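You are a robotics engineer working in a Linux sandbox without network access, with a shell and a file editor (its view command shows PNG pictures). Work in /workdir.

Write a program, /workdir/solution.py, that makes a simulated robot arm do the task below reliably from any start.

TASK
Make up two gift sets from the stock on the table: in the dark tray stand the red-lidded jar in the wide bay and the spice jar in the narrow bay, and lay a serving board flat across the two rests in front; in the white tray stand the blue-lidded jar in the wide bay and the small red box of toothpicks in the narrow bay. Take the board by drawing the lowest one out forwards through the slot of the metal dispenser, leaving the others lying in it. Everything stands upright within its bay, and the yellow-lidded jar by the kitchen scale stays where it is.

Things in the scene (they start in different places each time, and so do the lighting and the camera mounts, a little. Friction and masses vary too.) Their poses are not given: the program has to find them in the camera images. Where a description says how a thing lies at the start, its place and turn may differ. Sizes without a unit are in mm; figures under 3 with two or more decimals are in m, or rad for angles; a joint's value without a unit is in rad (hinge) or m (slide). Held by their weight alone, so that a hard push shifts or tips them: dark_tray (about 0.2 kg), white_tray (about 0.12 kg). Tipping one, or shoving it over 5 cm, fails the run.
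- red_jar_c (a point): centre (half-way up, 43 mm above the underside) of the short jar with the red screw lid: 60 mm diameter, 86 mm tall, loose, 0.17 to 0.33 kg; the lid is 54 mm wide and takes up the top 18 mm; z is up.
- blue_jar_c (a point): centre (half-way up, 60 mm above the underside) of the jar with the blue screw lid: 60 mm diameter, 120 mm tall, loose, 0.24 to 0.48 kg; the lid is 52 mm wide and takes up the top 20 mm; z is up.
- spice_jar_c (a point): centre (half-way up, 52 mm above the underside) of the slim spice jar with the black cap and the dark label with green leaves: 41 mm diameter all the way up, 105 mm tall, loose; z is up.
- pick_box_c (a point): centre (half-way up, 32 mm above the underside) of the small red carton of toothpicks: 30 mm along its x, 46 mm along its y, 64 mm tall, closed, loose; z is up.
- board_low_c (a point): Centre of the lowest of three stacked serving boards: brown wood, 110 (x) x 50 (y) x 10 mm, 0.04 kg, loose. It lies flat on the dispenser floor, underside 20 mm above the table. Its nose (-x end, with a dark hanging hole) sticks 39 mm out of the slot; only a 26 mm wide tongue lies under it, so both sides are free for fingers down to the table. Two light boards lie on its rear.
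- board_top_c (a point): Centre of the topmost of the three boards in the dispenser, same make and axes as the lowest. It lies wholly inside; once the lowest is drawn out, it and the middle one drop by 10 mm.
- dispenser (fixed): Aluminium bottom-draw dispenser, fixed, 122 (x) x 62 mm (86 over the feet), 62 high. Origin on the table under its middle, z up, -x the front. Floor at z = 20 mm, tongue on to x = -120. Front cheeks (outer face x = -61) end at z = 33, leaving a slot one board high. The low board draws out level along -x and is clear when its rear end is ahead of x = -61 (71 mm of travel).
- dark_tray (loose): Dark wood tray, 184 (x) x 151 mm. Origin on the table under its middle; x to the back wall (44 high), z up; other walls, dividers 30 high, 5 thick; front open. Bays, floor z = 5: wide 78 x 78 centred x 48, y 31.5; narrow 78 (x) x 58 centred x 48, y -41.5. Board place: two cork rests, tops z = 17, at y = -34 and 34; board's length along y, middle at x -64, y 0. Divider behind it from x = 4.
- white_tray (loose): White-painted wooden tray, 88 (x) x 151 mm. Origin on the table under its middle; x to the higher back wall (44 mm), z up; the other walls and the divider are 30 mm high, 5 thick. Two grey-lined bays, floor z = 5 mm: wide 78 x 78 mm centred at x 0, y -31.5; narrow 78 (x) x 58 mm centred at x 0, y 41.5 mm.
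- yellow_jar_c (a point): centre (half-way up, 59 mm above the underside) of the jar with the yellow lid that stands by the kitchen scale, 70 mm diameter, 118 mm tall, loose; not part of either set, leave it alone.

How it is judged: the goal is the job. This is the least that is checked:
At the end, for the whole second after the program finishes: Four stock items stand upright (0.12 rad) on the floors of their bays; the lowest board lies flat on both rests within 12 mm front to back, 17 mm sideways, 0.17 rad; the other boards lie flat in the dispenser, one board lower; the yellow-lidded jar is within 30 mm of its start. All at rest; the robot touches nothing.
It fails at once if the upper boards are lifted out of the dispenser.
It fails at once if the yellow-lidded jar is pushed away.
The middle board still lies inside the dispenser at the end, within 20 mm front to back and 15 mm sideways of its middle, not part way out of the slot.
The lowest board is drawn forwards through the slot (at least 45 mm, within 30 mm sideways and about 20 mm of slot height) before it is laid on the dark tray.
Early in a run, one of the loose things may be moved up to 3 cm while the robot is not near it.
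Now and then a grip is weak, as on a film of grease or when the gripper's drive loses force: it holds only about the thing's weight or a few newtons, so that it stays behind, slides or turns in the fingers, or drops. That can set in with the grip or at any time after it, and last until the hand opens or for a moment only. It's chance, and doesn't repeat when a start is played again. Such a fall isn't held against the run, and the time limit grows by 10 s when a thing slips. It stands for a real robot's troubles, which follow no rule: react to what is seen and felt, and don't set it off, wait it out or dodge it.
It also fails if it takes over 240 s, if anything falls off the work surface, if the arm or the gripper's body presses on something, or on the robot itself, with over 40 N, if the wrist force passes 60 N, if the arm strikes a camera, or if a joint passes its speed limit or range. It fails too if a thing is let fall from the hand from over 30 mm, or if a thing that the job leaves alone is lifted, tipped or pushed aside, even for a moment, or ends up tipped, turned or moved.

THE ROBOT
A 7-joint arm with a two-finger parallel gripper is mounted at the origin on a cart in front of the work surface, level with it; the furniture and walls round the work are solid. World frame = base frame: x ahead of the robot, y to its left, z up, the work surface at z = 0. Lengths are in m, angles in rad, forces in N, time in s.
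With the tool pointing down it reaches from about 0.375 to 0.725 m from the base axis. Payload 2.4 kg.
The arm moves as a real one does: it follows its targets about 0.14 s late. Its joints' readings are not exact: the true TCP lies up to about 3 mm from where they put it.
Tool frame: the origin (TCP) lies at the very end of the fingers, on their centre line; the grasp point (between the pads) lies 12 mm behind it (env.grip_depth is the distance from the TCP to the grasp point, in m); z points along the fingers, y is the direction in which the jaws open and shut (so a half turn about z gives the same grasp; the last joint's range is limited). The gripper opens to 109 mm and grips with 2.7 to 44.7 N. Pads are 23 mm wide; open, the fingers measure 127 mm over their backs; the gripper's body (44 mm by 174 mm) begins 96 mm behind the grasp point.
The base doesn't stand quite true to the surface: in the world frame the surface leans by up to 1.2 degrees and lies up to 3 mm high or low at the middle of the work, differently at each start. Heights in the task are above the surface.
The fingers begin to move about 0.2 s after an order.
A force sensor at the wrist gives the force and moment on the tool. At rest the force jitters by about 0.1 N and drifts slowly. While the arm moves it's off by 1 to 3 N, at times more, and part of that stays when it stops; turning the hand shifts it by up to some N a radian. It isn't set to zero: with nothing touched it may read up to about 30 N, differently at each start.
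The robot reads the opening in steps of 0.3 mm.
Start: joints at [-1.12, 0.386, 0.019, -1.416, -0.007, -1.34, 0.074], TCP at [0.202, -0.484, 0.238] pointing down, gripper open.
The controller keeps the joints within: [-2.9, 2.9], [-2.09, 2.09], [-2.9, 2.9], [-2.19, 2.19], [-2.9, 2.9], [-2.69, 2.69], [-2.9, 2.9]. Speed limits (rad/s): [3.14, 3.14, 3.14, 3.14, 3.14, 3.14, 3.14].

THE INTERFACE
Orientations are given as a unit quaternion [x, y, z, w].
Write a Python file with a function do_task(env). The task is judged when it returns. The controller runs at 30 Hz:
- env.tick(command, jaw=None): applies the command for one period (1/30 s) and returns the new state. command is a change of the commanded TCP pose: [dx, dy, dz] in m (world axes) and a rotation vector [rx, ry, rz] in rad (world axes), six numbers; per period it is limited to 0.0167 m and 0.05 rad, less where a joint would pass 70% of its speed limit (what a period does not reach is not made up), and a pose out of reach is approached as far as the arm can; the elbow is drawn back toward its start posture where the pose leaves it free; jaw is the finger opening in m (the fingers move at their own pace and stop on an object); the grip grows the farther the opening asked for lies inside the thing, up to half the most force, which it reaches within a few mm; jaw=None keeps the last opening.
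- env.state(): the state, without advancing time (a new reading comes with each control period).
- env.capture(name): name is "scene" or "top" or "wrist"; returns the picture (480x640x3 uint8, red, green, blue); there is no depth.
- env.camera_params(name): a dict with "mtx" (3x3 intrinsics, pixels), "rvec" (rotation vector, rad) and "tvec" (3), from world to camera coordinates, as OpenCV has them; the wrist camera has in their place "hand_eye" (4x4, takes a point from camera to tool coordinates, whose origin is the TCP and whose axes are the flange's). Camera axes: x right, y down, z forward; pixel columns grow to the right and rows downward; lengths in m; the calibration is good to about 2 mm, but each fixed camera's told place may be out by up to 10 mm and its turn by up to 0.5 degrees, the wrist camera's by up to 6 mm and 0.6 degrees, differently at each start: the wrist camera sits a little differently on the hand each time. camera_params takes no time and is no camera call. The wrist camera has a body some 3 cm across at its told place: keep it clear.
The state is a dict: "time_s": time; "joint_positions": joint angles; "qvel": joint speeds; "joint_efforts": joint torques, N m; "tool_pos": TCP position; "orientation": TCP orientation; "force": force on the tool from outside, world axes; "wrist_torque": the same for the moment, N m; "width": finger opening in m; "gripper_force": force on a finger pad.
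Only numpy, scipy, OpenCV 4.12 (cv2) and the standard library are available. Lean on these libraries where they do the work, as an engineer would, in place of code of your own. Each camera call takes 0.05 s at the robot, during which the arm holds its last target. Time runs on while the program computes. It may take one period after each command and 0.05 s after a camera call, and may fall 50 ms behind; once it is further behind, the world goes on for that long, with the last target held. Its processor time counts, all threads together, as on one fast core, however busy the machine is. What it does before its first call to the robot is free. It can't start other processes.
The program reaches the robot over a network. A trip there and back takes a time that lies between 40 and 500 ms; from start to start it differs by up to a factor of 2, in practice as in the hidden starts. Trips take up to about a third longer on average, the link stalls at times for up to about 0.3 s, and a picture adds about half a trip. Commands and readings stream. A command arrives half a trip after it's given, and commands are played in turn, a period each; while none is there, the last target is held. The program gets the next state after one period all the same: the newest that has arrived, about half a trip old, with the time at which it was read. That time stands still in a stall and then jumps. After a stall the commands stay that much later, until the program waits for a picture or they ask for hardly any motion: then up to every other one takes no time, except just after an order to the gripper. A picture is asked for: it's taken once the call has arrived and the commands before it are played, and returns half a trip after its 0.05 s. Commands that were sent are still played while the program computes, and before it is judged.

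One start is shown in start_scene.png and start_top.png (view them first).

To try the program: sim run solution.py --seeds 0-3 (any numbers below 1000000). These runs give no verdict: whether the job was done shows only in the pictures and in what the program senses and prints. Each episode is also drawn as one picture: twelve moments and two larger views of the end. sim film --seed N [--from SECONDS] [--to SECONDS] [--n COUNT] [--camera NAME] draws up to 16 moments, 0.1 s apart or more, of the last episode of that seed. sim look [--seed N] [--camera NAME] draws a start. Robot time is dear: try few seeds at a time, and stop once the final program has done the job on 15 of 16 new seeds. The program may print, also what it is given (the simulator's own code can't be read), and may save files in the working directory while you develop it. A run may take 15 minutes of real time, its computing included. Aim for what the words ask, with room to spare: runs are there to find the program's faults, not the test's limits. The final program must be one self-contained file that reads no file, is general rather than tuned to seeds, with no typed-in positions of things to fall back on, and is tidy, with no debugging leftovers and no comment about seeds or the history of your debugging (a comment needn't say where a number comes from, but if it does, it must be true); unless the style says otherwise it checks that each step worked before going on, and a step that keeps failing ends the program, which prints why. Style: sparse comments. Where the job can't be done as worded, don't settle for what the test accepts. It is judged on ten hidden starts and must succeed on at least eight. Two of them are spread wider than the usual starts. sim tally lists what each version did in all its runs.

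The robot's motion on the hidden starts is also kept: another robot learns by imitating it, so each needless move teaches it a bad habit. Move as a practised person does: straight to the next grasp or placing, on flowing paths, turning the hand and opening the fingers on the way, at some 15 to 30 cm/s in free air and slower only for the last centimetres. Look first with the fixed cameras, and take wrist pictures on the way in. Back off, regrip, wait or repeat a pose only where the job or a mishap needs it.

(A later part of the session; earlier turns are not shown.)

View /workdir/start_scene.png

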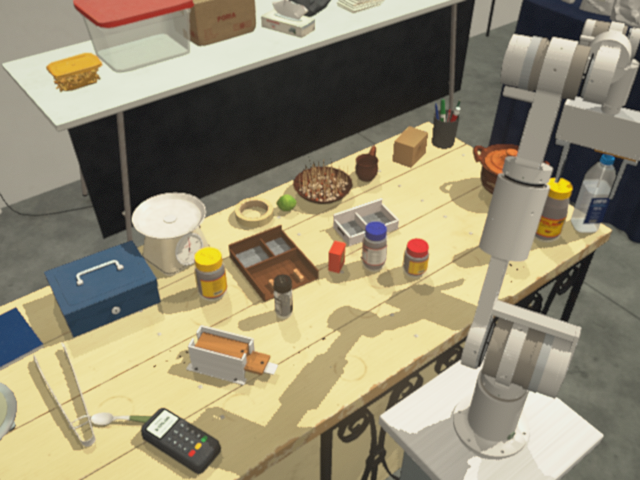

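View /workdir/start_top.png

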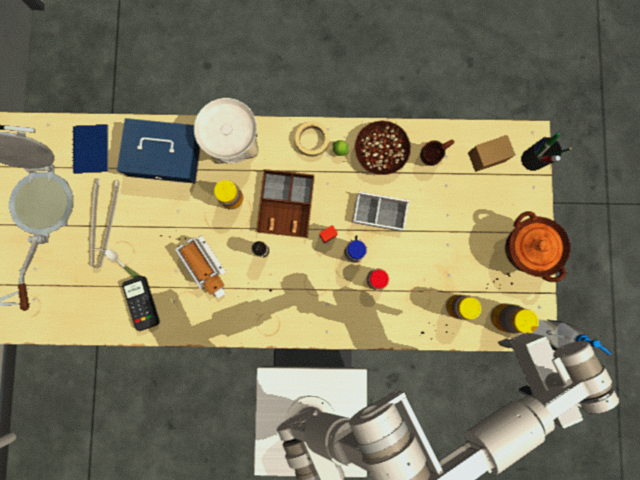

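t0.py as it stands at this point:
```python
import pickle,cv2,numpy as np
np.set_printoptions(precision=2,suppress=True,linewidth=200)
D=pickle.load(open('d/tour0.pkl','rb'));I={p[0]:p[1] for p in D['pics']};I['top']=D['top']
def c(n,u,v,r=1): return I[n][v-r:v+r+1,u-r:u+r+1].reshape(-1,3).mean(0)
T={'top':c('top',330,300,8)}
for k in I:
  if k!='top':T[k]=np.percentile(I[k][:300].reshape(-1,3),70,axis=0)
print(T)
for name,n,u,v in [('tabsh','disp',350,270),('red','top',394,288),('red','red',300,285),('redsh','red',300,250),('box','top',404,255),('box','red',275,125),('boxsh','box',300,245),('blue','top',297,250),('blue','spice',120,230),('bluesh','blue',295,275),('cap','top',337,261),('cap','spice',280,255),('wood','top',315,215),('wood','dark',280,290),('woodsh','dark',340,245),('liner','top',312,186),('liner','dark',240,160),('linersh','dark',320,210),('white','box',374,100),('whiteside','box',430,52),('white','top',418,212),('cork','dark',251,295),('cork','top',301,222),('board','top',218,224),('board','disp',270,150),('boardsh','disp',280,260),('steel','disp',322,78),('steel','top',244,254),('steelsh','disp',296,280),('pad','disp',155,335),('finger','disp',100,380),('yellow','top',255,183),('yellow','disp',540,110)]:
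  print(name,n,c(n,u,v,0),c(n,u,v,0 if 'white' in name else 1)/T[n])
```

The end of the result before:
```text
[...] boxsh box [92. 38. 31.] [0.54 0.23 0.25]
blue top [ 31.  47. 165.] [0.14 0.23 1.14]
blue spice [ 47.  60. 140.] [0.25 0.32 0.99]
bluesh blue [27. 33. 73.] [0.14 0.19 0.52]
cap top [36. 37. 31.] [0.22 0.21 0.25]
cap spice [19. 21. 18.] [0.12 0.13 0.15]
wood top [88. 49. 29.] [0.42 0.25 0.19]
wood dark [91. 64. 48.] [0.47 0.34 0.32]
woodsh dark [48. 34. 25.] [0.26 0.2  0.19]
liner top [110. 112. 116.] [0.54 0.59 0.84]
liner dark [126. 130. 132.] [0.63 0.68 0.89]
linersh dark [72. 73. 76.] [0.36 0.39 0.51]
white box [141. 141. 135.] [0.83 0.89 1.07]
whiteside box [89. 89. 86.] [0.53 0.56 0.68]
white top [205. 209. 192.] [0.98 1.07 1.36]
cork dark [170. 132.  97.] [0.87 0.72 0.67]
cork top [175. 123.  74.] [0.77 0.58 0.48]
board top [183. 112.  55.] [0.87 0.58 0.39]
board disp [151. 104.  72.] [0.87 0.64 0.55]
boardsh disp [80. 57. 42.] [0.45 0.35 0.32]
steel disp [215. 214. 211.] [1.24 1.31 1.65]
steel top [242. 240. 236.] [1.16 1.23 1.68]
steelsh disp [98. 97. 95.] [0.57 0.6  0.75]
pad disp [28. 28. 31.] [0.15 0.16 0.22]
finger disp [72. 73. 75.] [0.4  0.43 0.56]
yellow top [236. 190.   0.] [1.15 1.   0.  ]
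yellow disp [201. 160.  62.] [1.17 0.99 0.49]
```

```bash
cd /workdir; cat > vis.py <<'E'
"""Makes up two gift sets: four stock items into their bays, and a board from the dispenser onto the rests."""
import itertools

import cv2
import numpy as np
from scipy.ndimage import convolve1d, map_coordinates
from scipy.spatial import cKDTree
from scipy.spatial.transform import Rotation

MM = 1e-3


class Mishap(Exception):
    """A step did not work."""


# ---------------------------------------------------------------- geometry

def pose(xyz=(0, 0, 0), yaw=0.0, pitch=0.0, roll=0.0):
    T = np.eye(4)
    T[:3, :3] = Rotation.from_euler("ZYX", [yaw, pitch, roll]).as_matrix()
    T[:3, 3] = xyz
    return T


def screw(d):
    """Transform from a shift and a rotation vector."""
    T = np.eye(4)
    T[:3, :3] = cv2.Rodrigues(np.array(d[3:], float))[0]
    T[:3, 3] = d[:3]
    return T


def unscrew(T):
    return np.r_[T[:3, 3], Rotation.from_matrix(T[:3, :3]).as_rotvec()]


def apply(T, p):
    return np.asarray(p) @ T[:3, :3].T + T[:3, 3]


def heading(T):
    return np.arctan2(T[1, 0], T[0, 0])


def wrap(angle, period=2 * np.pi):
    return (angle + period / 2) % period - period / 2


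def unit(v):
    return v / (np.linalg.norm(v, axis=-1, keepdims=True) + 1e-12)


def grid(xs, ys, z=0.0):
    x, y = np.meshgrid(xs, ys)
    return np.c_[x.ravel(), y.ravel(), np.full(x.size, z)]


inv = np.linalg.inv

# ---------------------------------------------------------------- colours

# RGB in full light, and the range of shading that is accepted.
PALETTE = {
    "table": ((185, 174, 138), 0.38, 1.2),
    "red": ((178, 42, 50), 0.4, 1.25),
    "carton": ((188, 68, 54), 0.4, 1.25),
    "blue": ((46, 58, 138), 0.4, 1.3),
    "yellow": ((212, 172, 62), 0.4, 1.2),
    "black": ((34, 35, 35), 0.3, 1.5),
    "wood": ((88, 59, 44), 0.4, 1.3),
    "board": ((160, 110, 74), 0.4, 1.2),
    "cork": ((165, 126, 92), 0.45, 1.25),
    "liner": ((116, 118, 123), 0.42, 1.15),
    "white": ((200, 201, 196), 0.35, 1.25),
    "finger": ((78, 79, 81), 0.75, 2.0),
}
CLASSES = list(PALETTE) + ["solid"]
TABLE, SOLID = 0, len(PALETTE)
BINS, LOG_FLOOR, LOG_SPAN = 64, 0.15, 2.7


def colour_code(relative):
    """Position in the colour table of a colour given relative to the table top's."""
    return np.log(relative / LOG_FLOOR + 1) * (BINS / LOG_SPAN)


def colour_table():
    """How well each coded colour fits each class, from 0 to 1."""
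    def saturate(rgb, k):
        grey = np.dot(rgb, (0.3, 0.59, 0.11))
        return np.maximum(grey + k * (np.array(rgb) - grey), 0)

    cells = np.indices((BINS,) * 3).reshape(3, -1).T + 0.5
    rows = []
    for name, (rgb, darkest, brightest) in PALETTE.items():
        shades = [s * saturate(rgb, k) / saturate(PALETTE["table"][0], max(k, 0.95))
                  for k in np.linspace(0.75, 1.5, 14) for s in np.geomspace(darkest, brightest, 30)]
        spread = 1.5 if name in ("table", "liner", "white", "finger") else 2.2
        distance = cKDTree(colour_code(np.array(shades))).query(cells, distance_upper_bound=4 * spread)[0]
        rows.append(1 / (1 + (distance / spread) ** 4))
    return np.array(rows + [1 - rows[TABLE]], np.float32)


# ---------------------------------------------------------------- models

def block(colour, x0, x1, y0, y1, z0, z1):
    return CLASSES.index(colour), False, np.array([x0, y0, z0]) * MM, np.array([x1, y1, z1]) * MM


def drum(colour, diameter, z0, z1):
    r = diameter / 2
    return CLASSES.index(colour), True, np.array([-r, -r, z0]) * MM, np.array([r, r, z1]) * MM


def mirrored(colour, x0, x1, y0, y1, z0, z1):
    return [block(colour, x0, x1, y0, y1, z0, z1), block(colour, x0, x1, -y1, -y0, z0, z1)]


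def tray_parts(colour, half, divider_y):
    """Floor, walls and the two lined bays at the back of a tray."""
    front = half - 88
    return [block(colour, -half, half, -75.5, 75.5, 0, 4.9),
            block(colour, half - 5, half, -75.5, 75.5, 0, 44),
            *mirrored(colour, -half, half - 5, 70.5, 75.5, 0, 30),
            block(colour, front, front + 5, -70.5, 70.5, 5, 30),
            block(colour, front + 5, half - 5, divider_y - 2.5, divider_y + 2.5, 5, 30),
            block("liner", front + 5, half - 5, -70.5, divider_y - 2.5, 4.9, 5.3),
            block("liner", front + 5, half - 5, divider_y + 2.5, 70.5, 4.9, 5.3)]


def finger_parts(width):
    y = width / MM / 2
    return [*mirrored("black", -11.2, 11.2, y, y + 3, -37, -0.3),
            *mirrored("finger", -12, 12, y + 3, y + 10, -100, 0),
            *mirrored("finger", -17, 17, y + 3, y + 35, -108, -88),
            block("finger", -22, 22, -87, 87, -170, -107.5)]


# The first part's colour tells a thing from its surroundings.
MODELS = {
    "red jar": [drum("red", 54, 68, 86), drum("solid", 60, 2, 60), drum("solid", 52, 0, 68)],
    "blue jar": [drum("blue", 52, 100, 120), drum("solid", 60, 2, 90), drum("solid", 50, 0, 100)],
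    "spice jar": [drum("black", 41, 82, 103), drum("solid", 40, 0, 82)],
    "toothpick box": [block("carton", -15, 15, -23, 23, 0, 64)],
    "yellow jar": [drum("yellow", 62, 96, 118), drum("solid", 70, 0, 92)],
    "dark tray": tray_parts("wood", 92, -10) + mirrored("cork", -82, -46, 29, 39, 5, 17),
    "white tray": tray_parts("white", 44, 10),
    "board": [block("board", -55, 55, -25, 25, 0, 10)],
    "stack": [block("board", -55, 55, -25, 25, 0, 20)],
    "dispenser": [block("white", -61, 61, -31, 31, 0, 20), block("white", -120, -61, -13, 13, 16, 20),
                  *mirrored("white", -61, 61, 27, 31, 0, 62), *mirrored("white", -61, 61, 31, 43, 0, 3),
                  *mirrored("white", -61, -57, 11, 27, 33, 62), *mirrored("white", 57, 61, 11, 27, 20, 62)],
}


class Frame:
    """A pose in a tree of poses, with the solid parts that hang on it."""

    def __init__(self, name, parent, local, slot):
        self.name, self.parent, self.local = name, parent, local
        self.slot = np.arange(6 * slot, 6 * slot + 6)
        self.parts = []

    @property
    def world(self):
        return self.parent.world @ self.local if self.parent else self.local

    def chain(self):
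        return [self] + (self.parent.chain() if self.parent else [])

    def shape(self, parts):
        self.parts = parts
        self.colour, self.round, self.lo, self.hi = map(np.array, zip(*parts))
        lo, hi = self.lo.min(0), self.hi.max(0)
        self.middle, self.size = (lo + hi) / 2, hi - lo
        self.corners = np.array(list(itertools.product(*zip(lo, hi))))

    def cast(self, eye, rays):
        """Distance to the first part along each unit ray, and that part's colour class."""
        T = self.world
        o = (eye - T[:3, 3]) @ T[:3, :3]
        d = rays @ T[:3, :3] + 1e-12
        depth, colour = np.full(len(d), np.inf), np.zeros(len(d), int)
        near = np.flatnonzero(np.linalg.norm(np.cross(d, self.middle - o), axis=1) < np.linalg.norm(self.size) / 2)
        if not len(near):
            return depth, colour
        d = d[near].T[:, :, None]
        a, b = (self.lo - o).T[:, None] / d, (self.hi - o).T[:, None] / d
        enter, leave = np.minimum(a, b).max(0), np.maximum(a, b).min(0)
        if self.round.any():
            dd, od = d[0] ** 2 + d[1] ** 2, d[0] * o[0] + d[1] * o[1]
            root = np.sqrt(np.maximum(od ** 2 - dd * (o[:2] @ o[:2] - self.hi[:, 0] ** 2), 0))
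            enter, leave = np.maximum(enter, (-od - root) / dd), np.minimum(leave, (-od + root) / dd)
        enter[(enter >= leave) | (enter < 0)] = np.inf
        depth[near], colour[near] = enter.min(1), self.colour[enter.argmin(1)]
        return depth, colour

    def outline(self, eye):
        """Points on the parts' edges and the edges' directions there, in this frame."""
        step = np.linalg.norm(self.size) / 28 if self.name != "hand" else 2.5 * MM
        eye = apply(inv(self.world), eye)
        lines, points, tangents = [], [], []
        for colour, is_round, lo, hi in self.parts:
            if CLASSES[colour] == "finger":
                continue
            if is_round:
                angle = np.arange(0, 2 * np.pi, step / hi[0])
                for z in (lo[2], hi[2]):
                    points.append(np.c_[hi[0] * np.cos(angle), hi[0] * np.sin(angle), np.full(len(angle), z)])
                    tangents.append(np.c_[-np.sin(angle), np.cos(angle), 0 * angle])
                half = np.arccos(min(1, hi[0] / (np.hypot(*eye[:2]) + 1e-9)))
                for angle in np.arctan2(eye[1], eye[0]) + np.array([-half, half]):
                    lines.append(([hi[0] * np.cos(angle), hi[0] * np.sin(angle), lo[2]], 2, hi[2] - lo[2]))
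            else:
                for corner in itertools.product(*zip(lo, hi)):
                    lines += [(corner, k, hi[k] - lo[k]) for k in range(3) if corner[k] == lo[k]]
        for start, axis, length in lines:
            n = int(length / step)
            if n:
                direction = np.tile(np.eye(3)[axis], (n, 1))
                points.append(start + direction * ((np.arange(n) + 0.5) * length / n)[:, None])
                tangents.append(direction)
        return np.vstack(points), np.vstack(tangents)


def cast(bodies, eye, rays):
    """Depth, colour class and index of the body that each ray meets first; -1 for the table."""
    depths, colours = map(np.array, zip(*(b.cast(eye, rays) for b in bodies)))
    first, i = depths.argmin(0), np.arange(len(rays))
    hit = np.isfinite(depths[first, i])
    return depths[first, i], np.where(hit, colours[first, i], TABLE), np.where(hit, first, -1)


class Picture:
    """A camera image with its geometry and its colours balanced on the table top."""

    def __init__(self, image, camera, table, fits):
        self.image, self.camera, self.fits = image, camera, fits
        self.smooth = cv2.GaussianBlur(image.astype(np.float32), (0, 0), 0.6)
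        uv = self.project(apply(table.world, grid(np.arange(0.3, 0.75, 0.01), np.arange(-0.45, 0.45, 0.01))))
        u, v = uv[self.inside(uv)].astype(int).T
        samples = self.smooth[v, u]
        r, g, b = samples.T
        pale = samples[(abs(r - g) < 0.2 * g) & (b < 0.92 * g) & (b > 0.5 * g)]
        if len(pale) < 30:
            raise Mishap(f"the {camera.name} camera does not see the table")
        lit = np.median(pale[pale[:, 1] >= np.percentile(pale[:, 1], 60)], axis=0)
        bins = np.minimum(colour_code(np.arange(256)[:, None] / lit), BINS - 1).astype(np.uint8)
        code = cv2.LUT(np.rint(self.smooth).astype(np.uint8), bins[None]).astype(np.int32)
        self.code = (code[..., 0] * BINS + code[..., 1]) * BINS + code[..., 2]

    @property
    def eye(self):
        return self.camera.world[:3, 3]

    def project(self, points):
        p = points @ (M := self.camera.mtx @ inv(self.camera.world)[:3])[:, :3].T + M[:, 3]
        return p[..., :2] / np.maximum(p[..., 2:], 1e-3)

    def rays(self, uv):
        return unit(np.c_[uv, np.ones(len(uv))] @ (self.camera.world[:3, :3] @ inv(self.camera.mtx)).T)

    def inside(self, uv, margin=2):
        return ((uv > margin) & (uv < np.array(self.code.shape[::-1]) - 1 - margin)).all(-1)

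    def fit(self, colour, uv):
        """How well the pixels at uv fit the colour classes."""
        h, w = self.code.shape
        u, v = np.clip(uv[..., 0] + 0.5, 0, w - 1).astype(int), np.clip(uv[..., 1] + 0.5, 0, h - 1).astype(int)
        return self.fits[colour, self.code[v, u]]


# ---------------------------------------------------------------- estimation

class Scene:
    """Kalman filter over the poses of cameras, table and things, fed with edges found in pictures."""

    def __init__(self):
        self.fits = colour_table()
        self.frames = {}
        self.cov = np.zeros((0, 0))

    def add(self, name, parent, local, spread, parts=None):
        frame = self.frames[name] = Frame(name, parent, local, len(self.frames))
        self.cov = np.pad(self.cov, (0, 6))
        self.reset(frame, spread)
        if parts:
            frame.shape(parts)
        return frame

    def reset(self, frame, spread):
        """Forgets what was known of a frame; spread is in mm along its axes and mrad about them."""
        self.cov[frame.slot, :] = self.cov[:, frame.slot] = 0
        self.loosen(frame, spread)

    def loosen(self, frame, spread):
        self.cov[frame.slot, frame.slot] += (np.array(spread) * MM) ** 2

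    def bodies(self):
        return [f for f in self.frames.values() if f.parts]

    def template(self, group, eye, picture=None, cells=20):
        """Surface points of a group as seen from eye, and a ring of points around it, with weights.

        With a picture, points that are hidden or outside it are left out; the share that is left comes last.
        """
        corners = np.vstack([apply(b.world, b.corners) for b in group])
        centre = corners.mean(0)
        axis = unit(centre - eye)
        side = unit(np.cross(axis, group[0].world[:3, :3] @ (0.93, 0.36, 0.07)))
        basis = np.array([side, np.cross(axis, side)])
        flat = (corners - eye) @ basis.T / ((corners - eye) @ axis)[:, None]
        step = np.sqrt(np.ptp(flat, axis=0).prod()) / cells
        us, vs = (np.arange(lo - 2.5 * step, hi + 3 * step, step) for lo, hi in zip(flat.min(0), flat.max(0)))
        rays = unit(axis + grid(us, vs)[:, :2] @ basis)
        depth, colour, owner = cast(group, eye, rays)
        hit = owner >= 0
        mask = hit.reshape(len(vs), len(us)).astype(np.uint8)
        ring = (cv2.dilate(mask, np.ones((3, 3), np.uint8), iterations=2) > mask).ravel()
        key = group[0].colour[0]
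        depth[ring], colour[ring] = np.median(depth[hit]), key
        keep = hit | ring
        if picture:
            others = [b for b in self.bodies() if b not in group]
            keep &= picture.inside(picture.project(eye + rays))
            keep[keep] = cast(others, eye, rays[keep])[0] > depth[keep]
        share = (keep & hit & (colour == key)).sum() / max(1, (hit & (colour == key)).sum())
        counts = np.bincount(colour[keep & hit], minlength=len(CLASSES))
        weight = np.where(keep & hit, np.where(colour == SOLID, 0.4, 1) / np.sqrt(np.maximum(counts[colour], 1)), 0)
        weight = weight / max(weight.sum(), 1e-9) - (keep & ring) / max(1, (keep & ring).sum())
        return eye + rays[keep] * depth[keep, None], colour[keep], weight[keep], share

    def score(self, picture, group):
        """How well a group's present pose agrees with a picture (1 at best), and the share of it in view."""
        points, colour, weight, share = self.template(group, picture.eye, picture)
        return picture.fit(colour, picture.project(points)) @ weight, share

    def search(self, picture, group, reach, turn):
        """Best pose for a group near its present one, moved over the table; returns its score and the pose."""
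        body = group[0]
        points, colour, weight, _ = self.template(group, picture.eye, picture)
        parent = body.parent.world
        points, best = apply(inv(parent), points[::2]), body.local.copy()
        colour, weight = colour[::2], weight[::2] * 2
        step, turn_step = min(reach / 4, 7 * MM), 0.1
        while True:
            span = np.arange(-round(reach / step), round(reach / step) + 1) * step
            shifts, results = grid(span, span), []
            for angle in np.arange(-round(turn / turn_step), round(turn / turn_step) + 1) * turn_step:
                move = pose(best[:3, 3], angle) @ pose(-best[:3, 3])
                uv = picture.project(apply(parent, apply(move, points)) + (shifts @ parent[:3, :3].T)[:, None])
                scores = picture.fit(colour, uv) @ weight
                results.append((scores.max(), pose(shifts[scores.argmax()]) @ move))
            score, move = max(results, key=lambda r: r[0])
            points, best = apply(move, points), move @ best
            if step < 3 * MM:
                return score, best
            reach, step, turn, turn_step = step, step / 3, min(turn, turn_step), turn_step / 3

    def survey(self, picture, group, attitudes, spots):
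        """Scores of a group, seen from straight above, in each attitude with its middle over each spot."""
        body, table, scores = group[0], self.frames["table"].world, []
        for attitude in attitudes:
            body.local = attitude
            points, colour, weight, _ = self.template(group, apply(table, (0, 0, 3)), cells=11)
            scores.append(picture.fit(colour, picture.project(points + (spots @ table[:3, :3].T)[:, None])) @ weight)
        return np.array(scores)

    def edges(self, picture, body):
        """The body's visible edge points that part two colours: points, directions and the colours."""
        eye, T = picture.eye, body.world
        local, along = body.outline(eye)
        points = apply(T, local)
        uv = picture.project(points)
        normal = unit(picture.project(points + along @ T[:3, :3].T * MM) - uv)[:, ::-1] * (1, -1)
        keep = picture.inside(uv, 8)
        local, along, points, uv, normal = (a[keep] for a in (local, along, points, uv, normal))
        bodies = self.bodies()
        depth, colour, owner = (a.reshape(4, -1) for a in cast(
            bodies, eye, picture.rays(np.vstack([uv + k * normal for k in (-0.15, 0.15, -2, 2)]))))
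        distance = np.linalg.norm(points - eye, axis=1)
        touches = (abs(depth[:2] - distance) < 2.5 * MM) & (owner[:2] == bodies.index(body))
        keep = (touches.any(0) & (depth[:2] > distance - 2.5 * MM).all(0) & (colour[0] != colour[1])
                & (colour[:2] == colour[2:]).all(0))
        return local[keep], along[keep], colour[0, keep], colour[1, keep]

    @staticmethod
    def measure(picture, body, edges, reach):
        """Looks across each edge for its step in the picture; returns points, normals and the steps' pixels."""
        local, along, before, after = edges
        T = body.world
        points = apply(T, local)
        uv = picture.project(points)
        normal = unit(picture.project(points + along @ T[:3, :3].T * MM) - uv)[:, ::-1] * (1, -1)
        offsets = np.arange(-reach - 2, reach + 2.1, 0.5)
        line = uv[:, None] + offsets[:, None] * normal[:, None]
        profile = cv2.remap(picture.smooth, line.astype(np.float32), None, cv2.INTER_LINEAR)
        slope = np.linalg.norm(profile[:, 5:-3] - profile[:, 3:-5], axis=2)
        side = picture.fit(after[:, None], line) - picture.fit(before[:, None], line)
        side[:] = np.where((after == SOLID)[:, None] & (before != TABLE)[:, None], -picture.fit(before[:, None], line), side)
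        side[:] = np.where((before == SOLID)[:, None] & (after != TABLE)[:, None], picture.fit(after[:, None], line), side)
        contrast = np.clip(side[:, 8:] - side[:, :-8], 0, 1)
        peak = (slope[:, 1:-1] >= slope[:, :-2]) & (slope[:, 1:-1] > slope[:, 2:]) & (slope[:, 1:-1] > 6)
        merit = peak * (contrast * np.minimum(slope, 40) ** 0.3)[:, 1:-1] * (1 - 0.3 * (offsets[5:-5] / reach) ** 2)
        i, k = np.arange(len(uv)), merit.argmax(1) + 1
        a, b, c = slope[i, k - 1], slope[i, k], slope[i, k + 1]
        offset = offsets[k + 4] + 0.25 * (a - c) / np.minimum(a - 2 * b + c, -1e-6)
        found = (merit.max(1) > 0) & (contrast[i, k] > 0.4)
        return local[found], normal[found], (uv + offset[:, None] * normal)[found]

    def linearise(self, picture, body, local, normal, pixels):
        """Residuals in pixels and their derivatives by every frame's six coordinates."""
        points = apply(body.world, local)
        uv = picture.project(points)
        M = picture.camera.mtx @ inv(picture.camera.world)[:3]
        pull = (normal @ M[:2, :3] - (normal * uv).sum(1)[:, None] * M[2, :3]) / (points @ M[2, :3] + M[2, 3])[:, None]
        J = np.zeros((len(uv), len(self.cov)))
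        for sign, end in ((1, body), (-1, picture.camera)):
            for frame in end.chain():
                T = frame.world
                J[:, frame.slot] += sign * np.c_[pull @ T[:3, :3], np.cross(points - T[:3, 3], pull) @ T[:3, :3]]
        return (normal * (pixels - uv)).sum(1), J

    def refine(self, picture, group, start=None, reaches=(7, 4, 3)):
        """Fits a group's edges, setting out from the pose start. Changes nothing if too few edges agree."""
        frames = list(self.frames.values())
        prior = [f.local for f in frames]
        delta = np.zeros(len(self.cov))

        def adopt():
            for frame, T in zip(frames, prior):
                frame.local = T @ screw(delta[frame.slot])

        if start is not None:
            delta[group[0].slot] = unscrew(inv(group[0].local) @ start)
            adopt()
        agreement = 0
        for n, reach in enumerate(reaches):
            if n != len(reaches) - 1:
                edges = [(b, e) for b in group if len((e := self.edges(picture, b))[0])]
            found = [(b, self.measure(picture, b, e, reach)) for b, e in edges]
            if sum(len(m[0]) for _, m in found) < 10:
                agreement = 0
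                break
            for scale in (reach / 2, reach / 4):
                residual, J = map(np.concatenate, zip(*(self.linearise(picture, b, *m) for b, m in found)))
                weight = min(1, 25 / len(J)) / 0.7 ** 2 / (1 + (residual / scale) ** 2)
                cov = np.linalg.solve(np.eye(len(delta)) + self.cov @ (J.T * weight) @ J, self.cov)
                delta = cov @ (J.T * weight) @ (residual + J @ delta)
                adopt()
            agreement = (abs(residual) < 1.5).sum() / sum(len(e[0]) for _, e in edges)
        if agreement > 0.4:
            self.cov = (cov + cov.T) / 2
        else:
            for frame, T in zip(frames, prior):
                frame.local = T
        self.dbg = (agreement, found, residual if agreement else 0)
        return agreement > 0.4
E
cat > dbg.py <<'E'
def overlay(sc,pic,f=2):
    im=cv2.resize(pic.image[...,::-1],None,fx=f,fy=f,interpolation=cv2.INTER_CUBIC)
    for b in sc.bodies():
        e=sc.edges(pic,b)
        for u,v in pic.project(apply(b.world,e[0])):
            cv2.circle(im,(int(((u+.5)*f-.5)*16),int(((v+.5)*f-.5)*16)),16,(0,255,0),-1,cv2.LINE_AA,4)
    return im
E
cat > t1.py <<'E'
exec(open('vis.py').read());exec(open('dbg.py').read())
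import pickle,time
np.set_printoptions(precision=2,suppress=True,linewidth=200)
D=pickle.load(open('d/tour0.pkl','rb'))
t=time.time();sc=Scene();print(time.time()-t)
table=sc.add('table',None,np.eye(4),(0,0,3,10,10,0))
p=D['top_p'];top=sc.add('top',None,inv(screw(np.r_[p['tvec'],p['rvec']])),(6,6,6,5,5,5));top.mtx=p['mtx']
rows=[]
for cam,im in [(top,D['top'])]+[(top,D['pics'][i][1]) for i in (3,4,5,7)]:
    pic=Picture(im,cam,table,sc.fits)
    F=sc.fits[:,pic.code]
    rows.append(np.hstack([cv2.resize(im[...,::-1],(400,300))]+[cv2.resize((255*np.dstack([F[CLASSES.index(c)] for c in cs[::-1]])).astype('uint8'),(400,300),interpolation=cv2.INTER_AREA) for cs in [('red','table','blue'),('carton','yellow','black'),('wood','board','white'),('cork','finger','liner')]]))
cv2.imwrite('m.png',np.vstack(rows))
E
python3 t1.py
```

View /workdir/m.png

```text
1.4586002826690674
Traceback (most recent call last):
  File "/workdir/t1.py", line 10, in <module>
    pic=Picture(im,cam,table,sc.fits)
  File "<string>", line 242, in __init__
  File "<string>", line 265, in inside
AttributeError: 'Picture' object has no attribute 'code'
```

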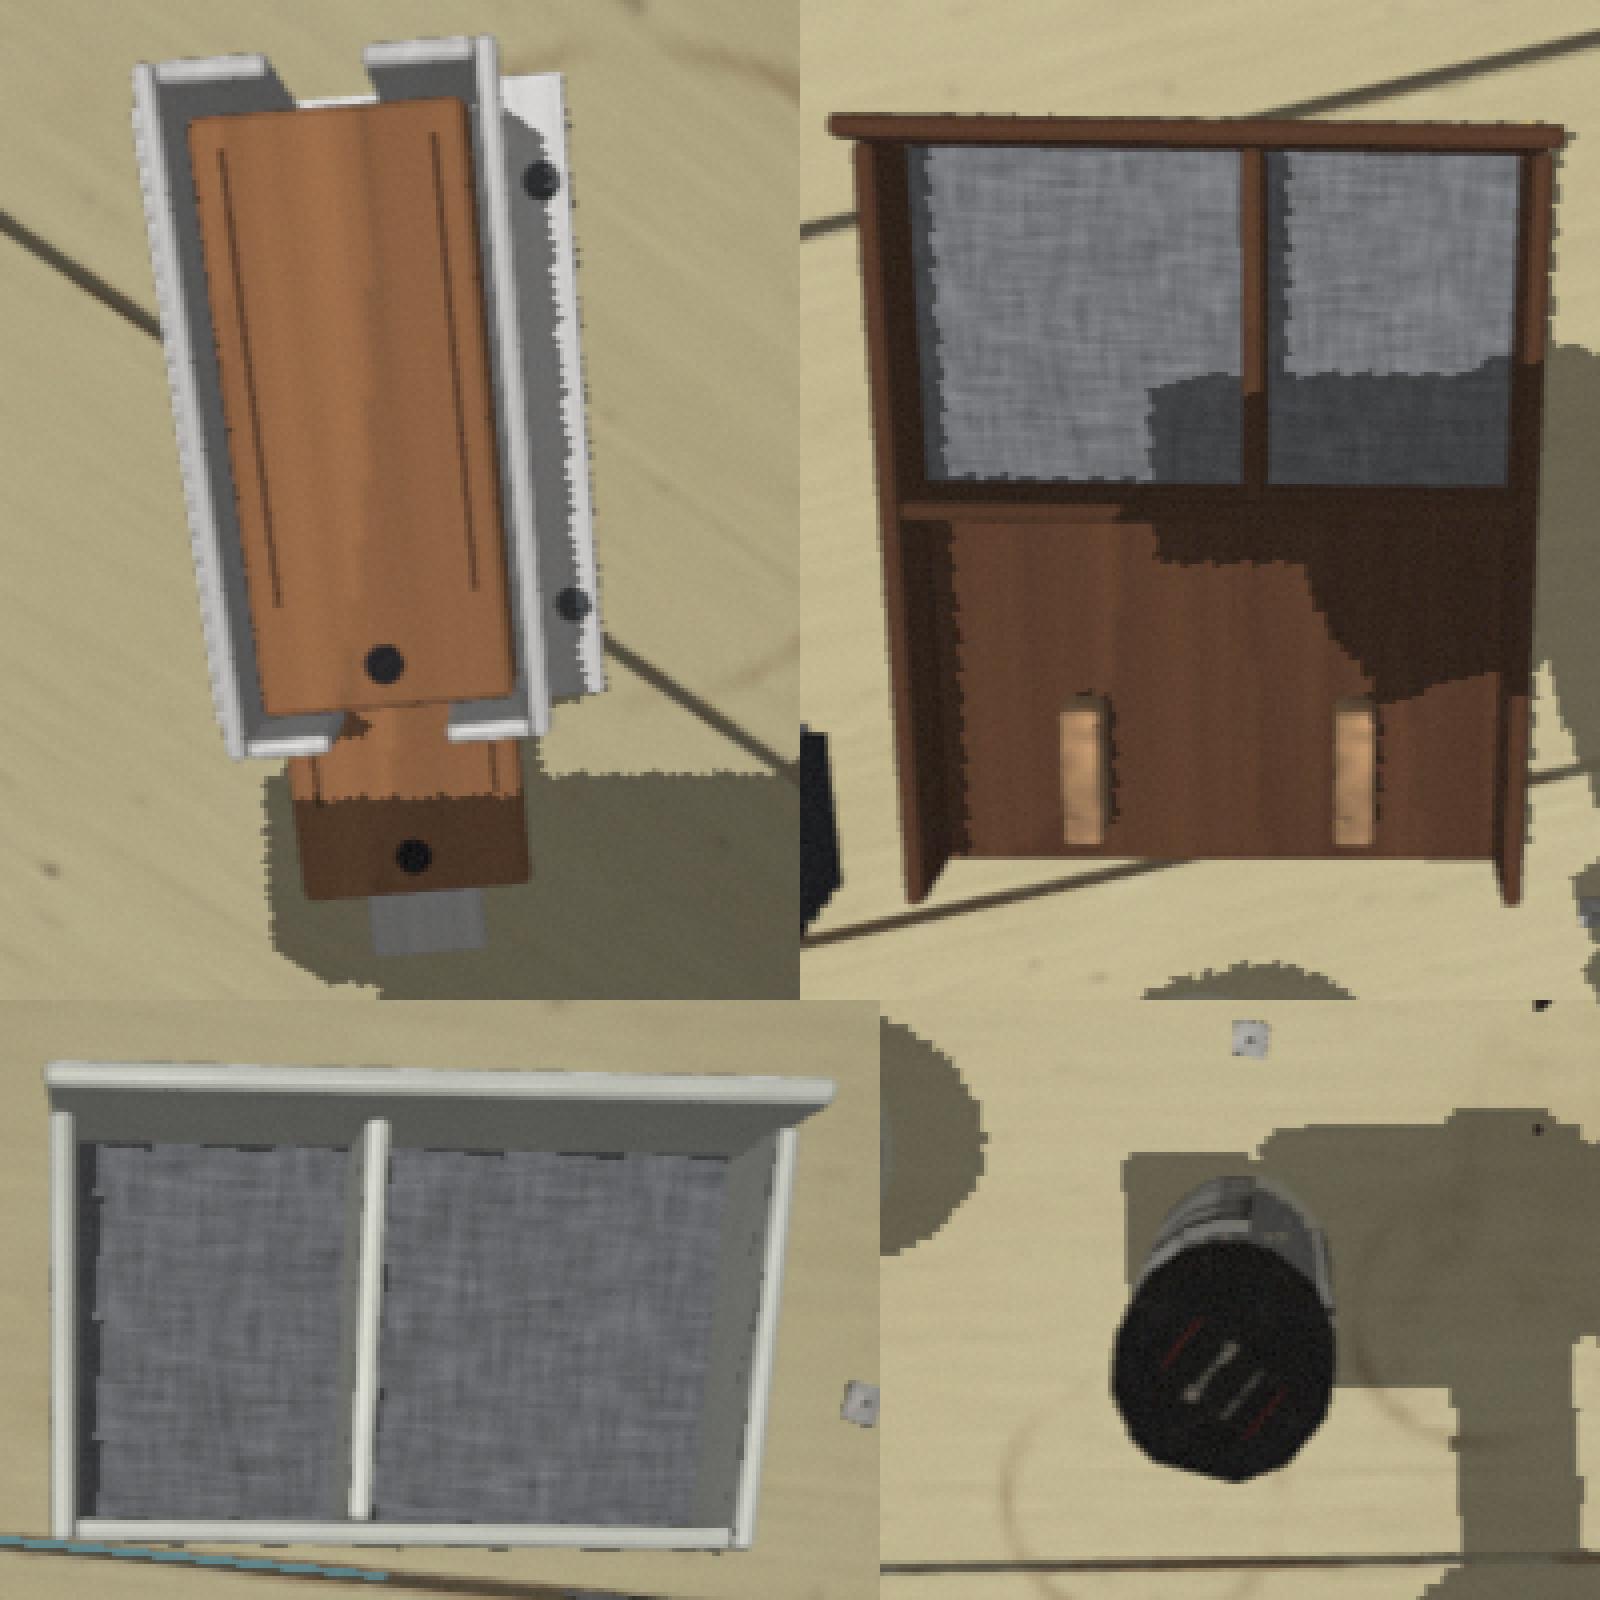

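```bash
cd /workdir; sed -i 's/np.array(self.code.shape\[::-1\])/np.array(self.image.shape[1::-1])/' vis.py; python3 t1.py
```

View /workdir/m.png

```text
0.9337279796600342
```

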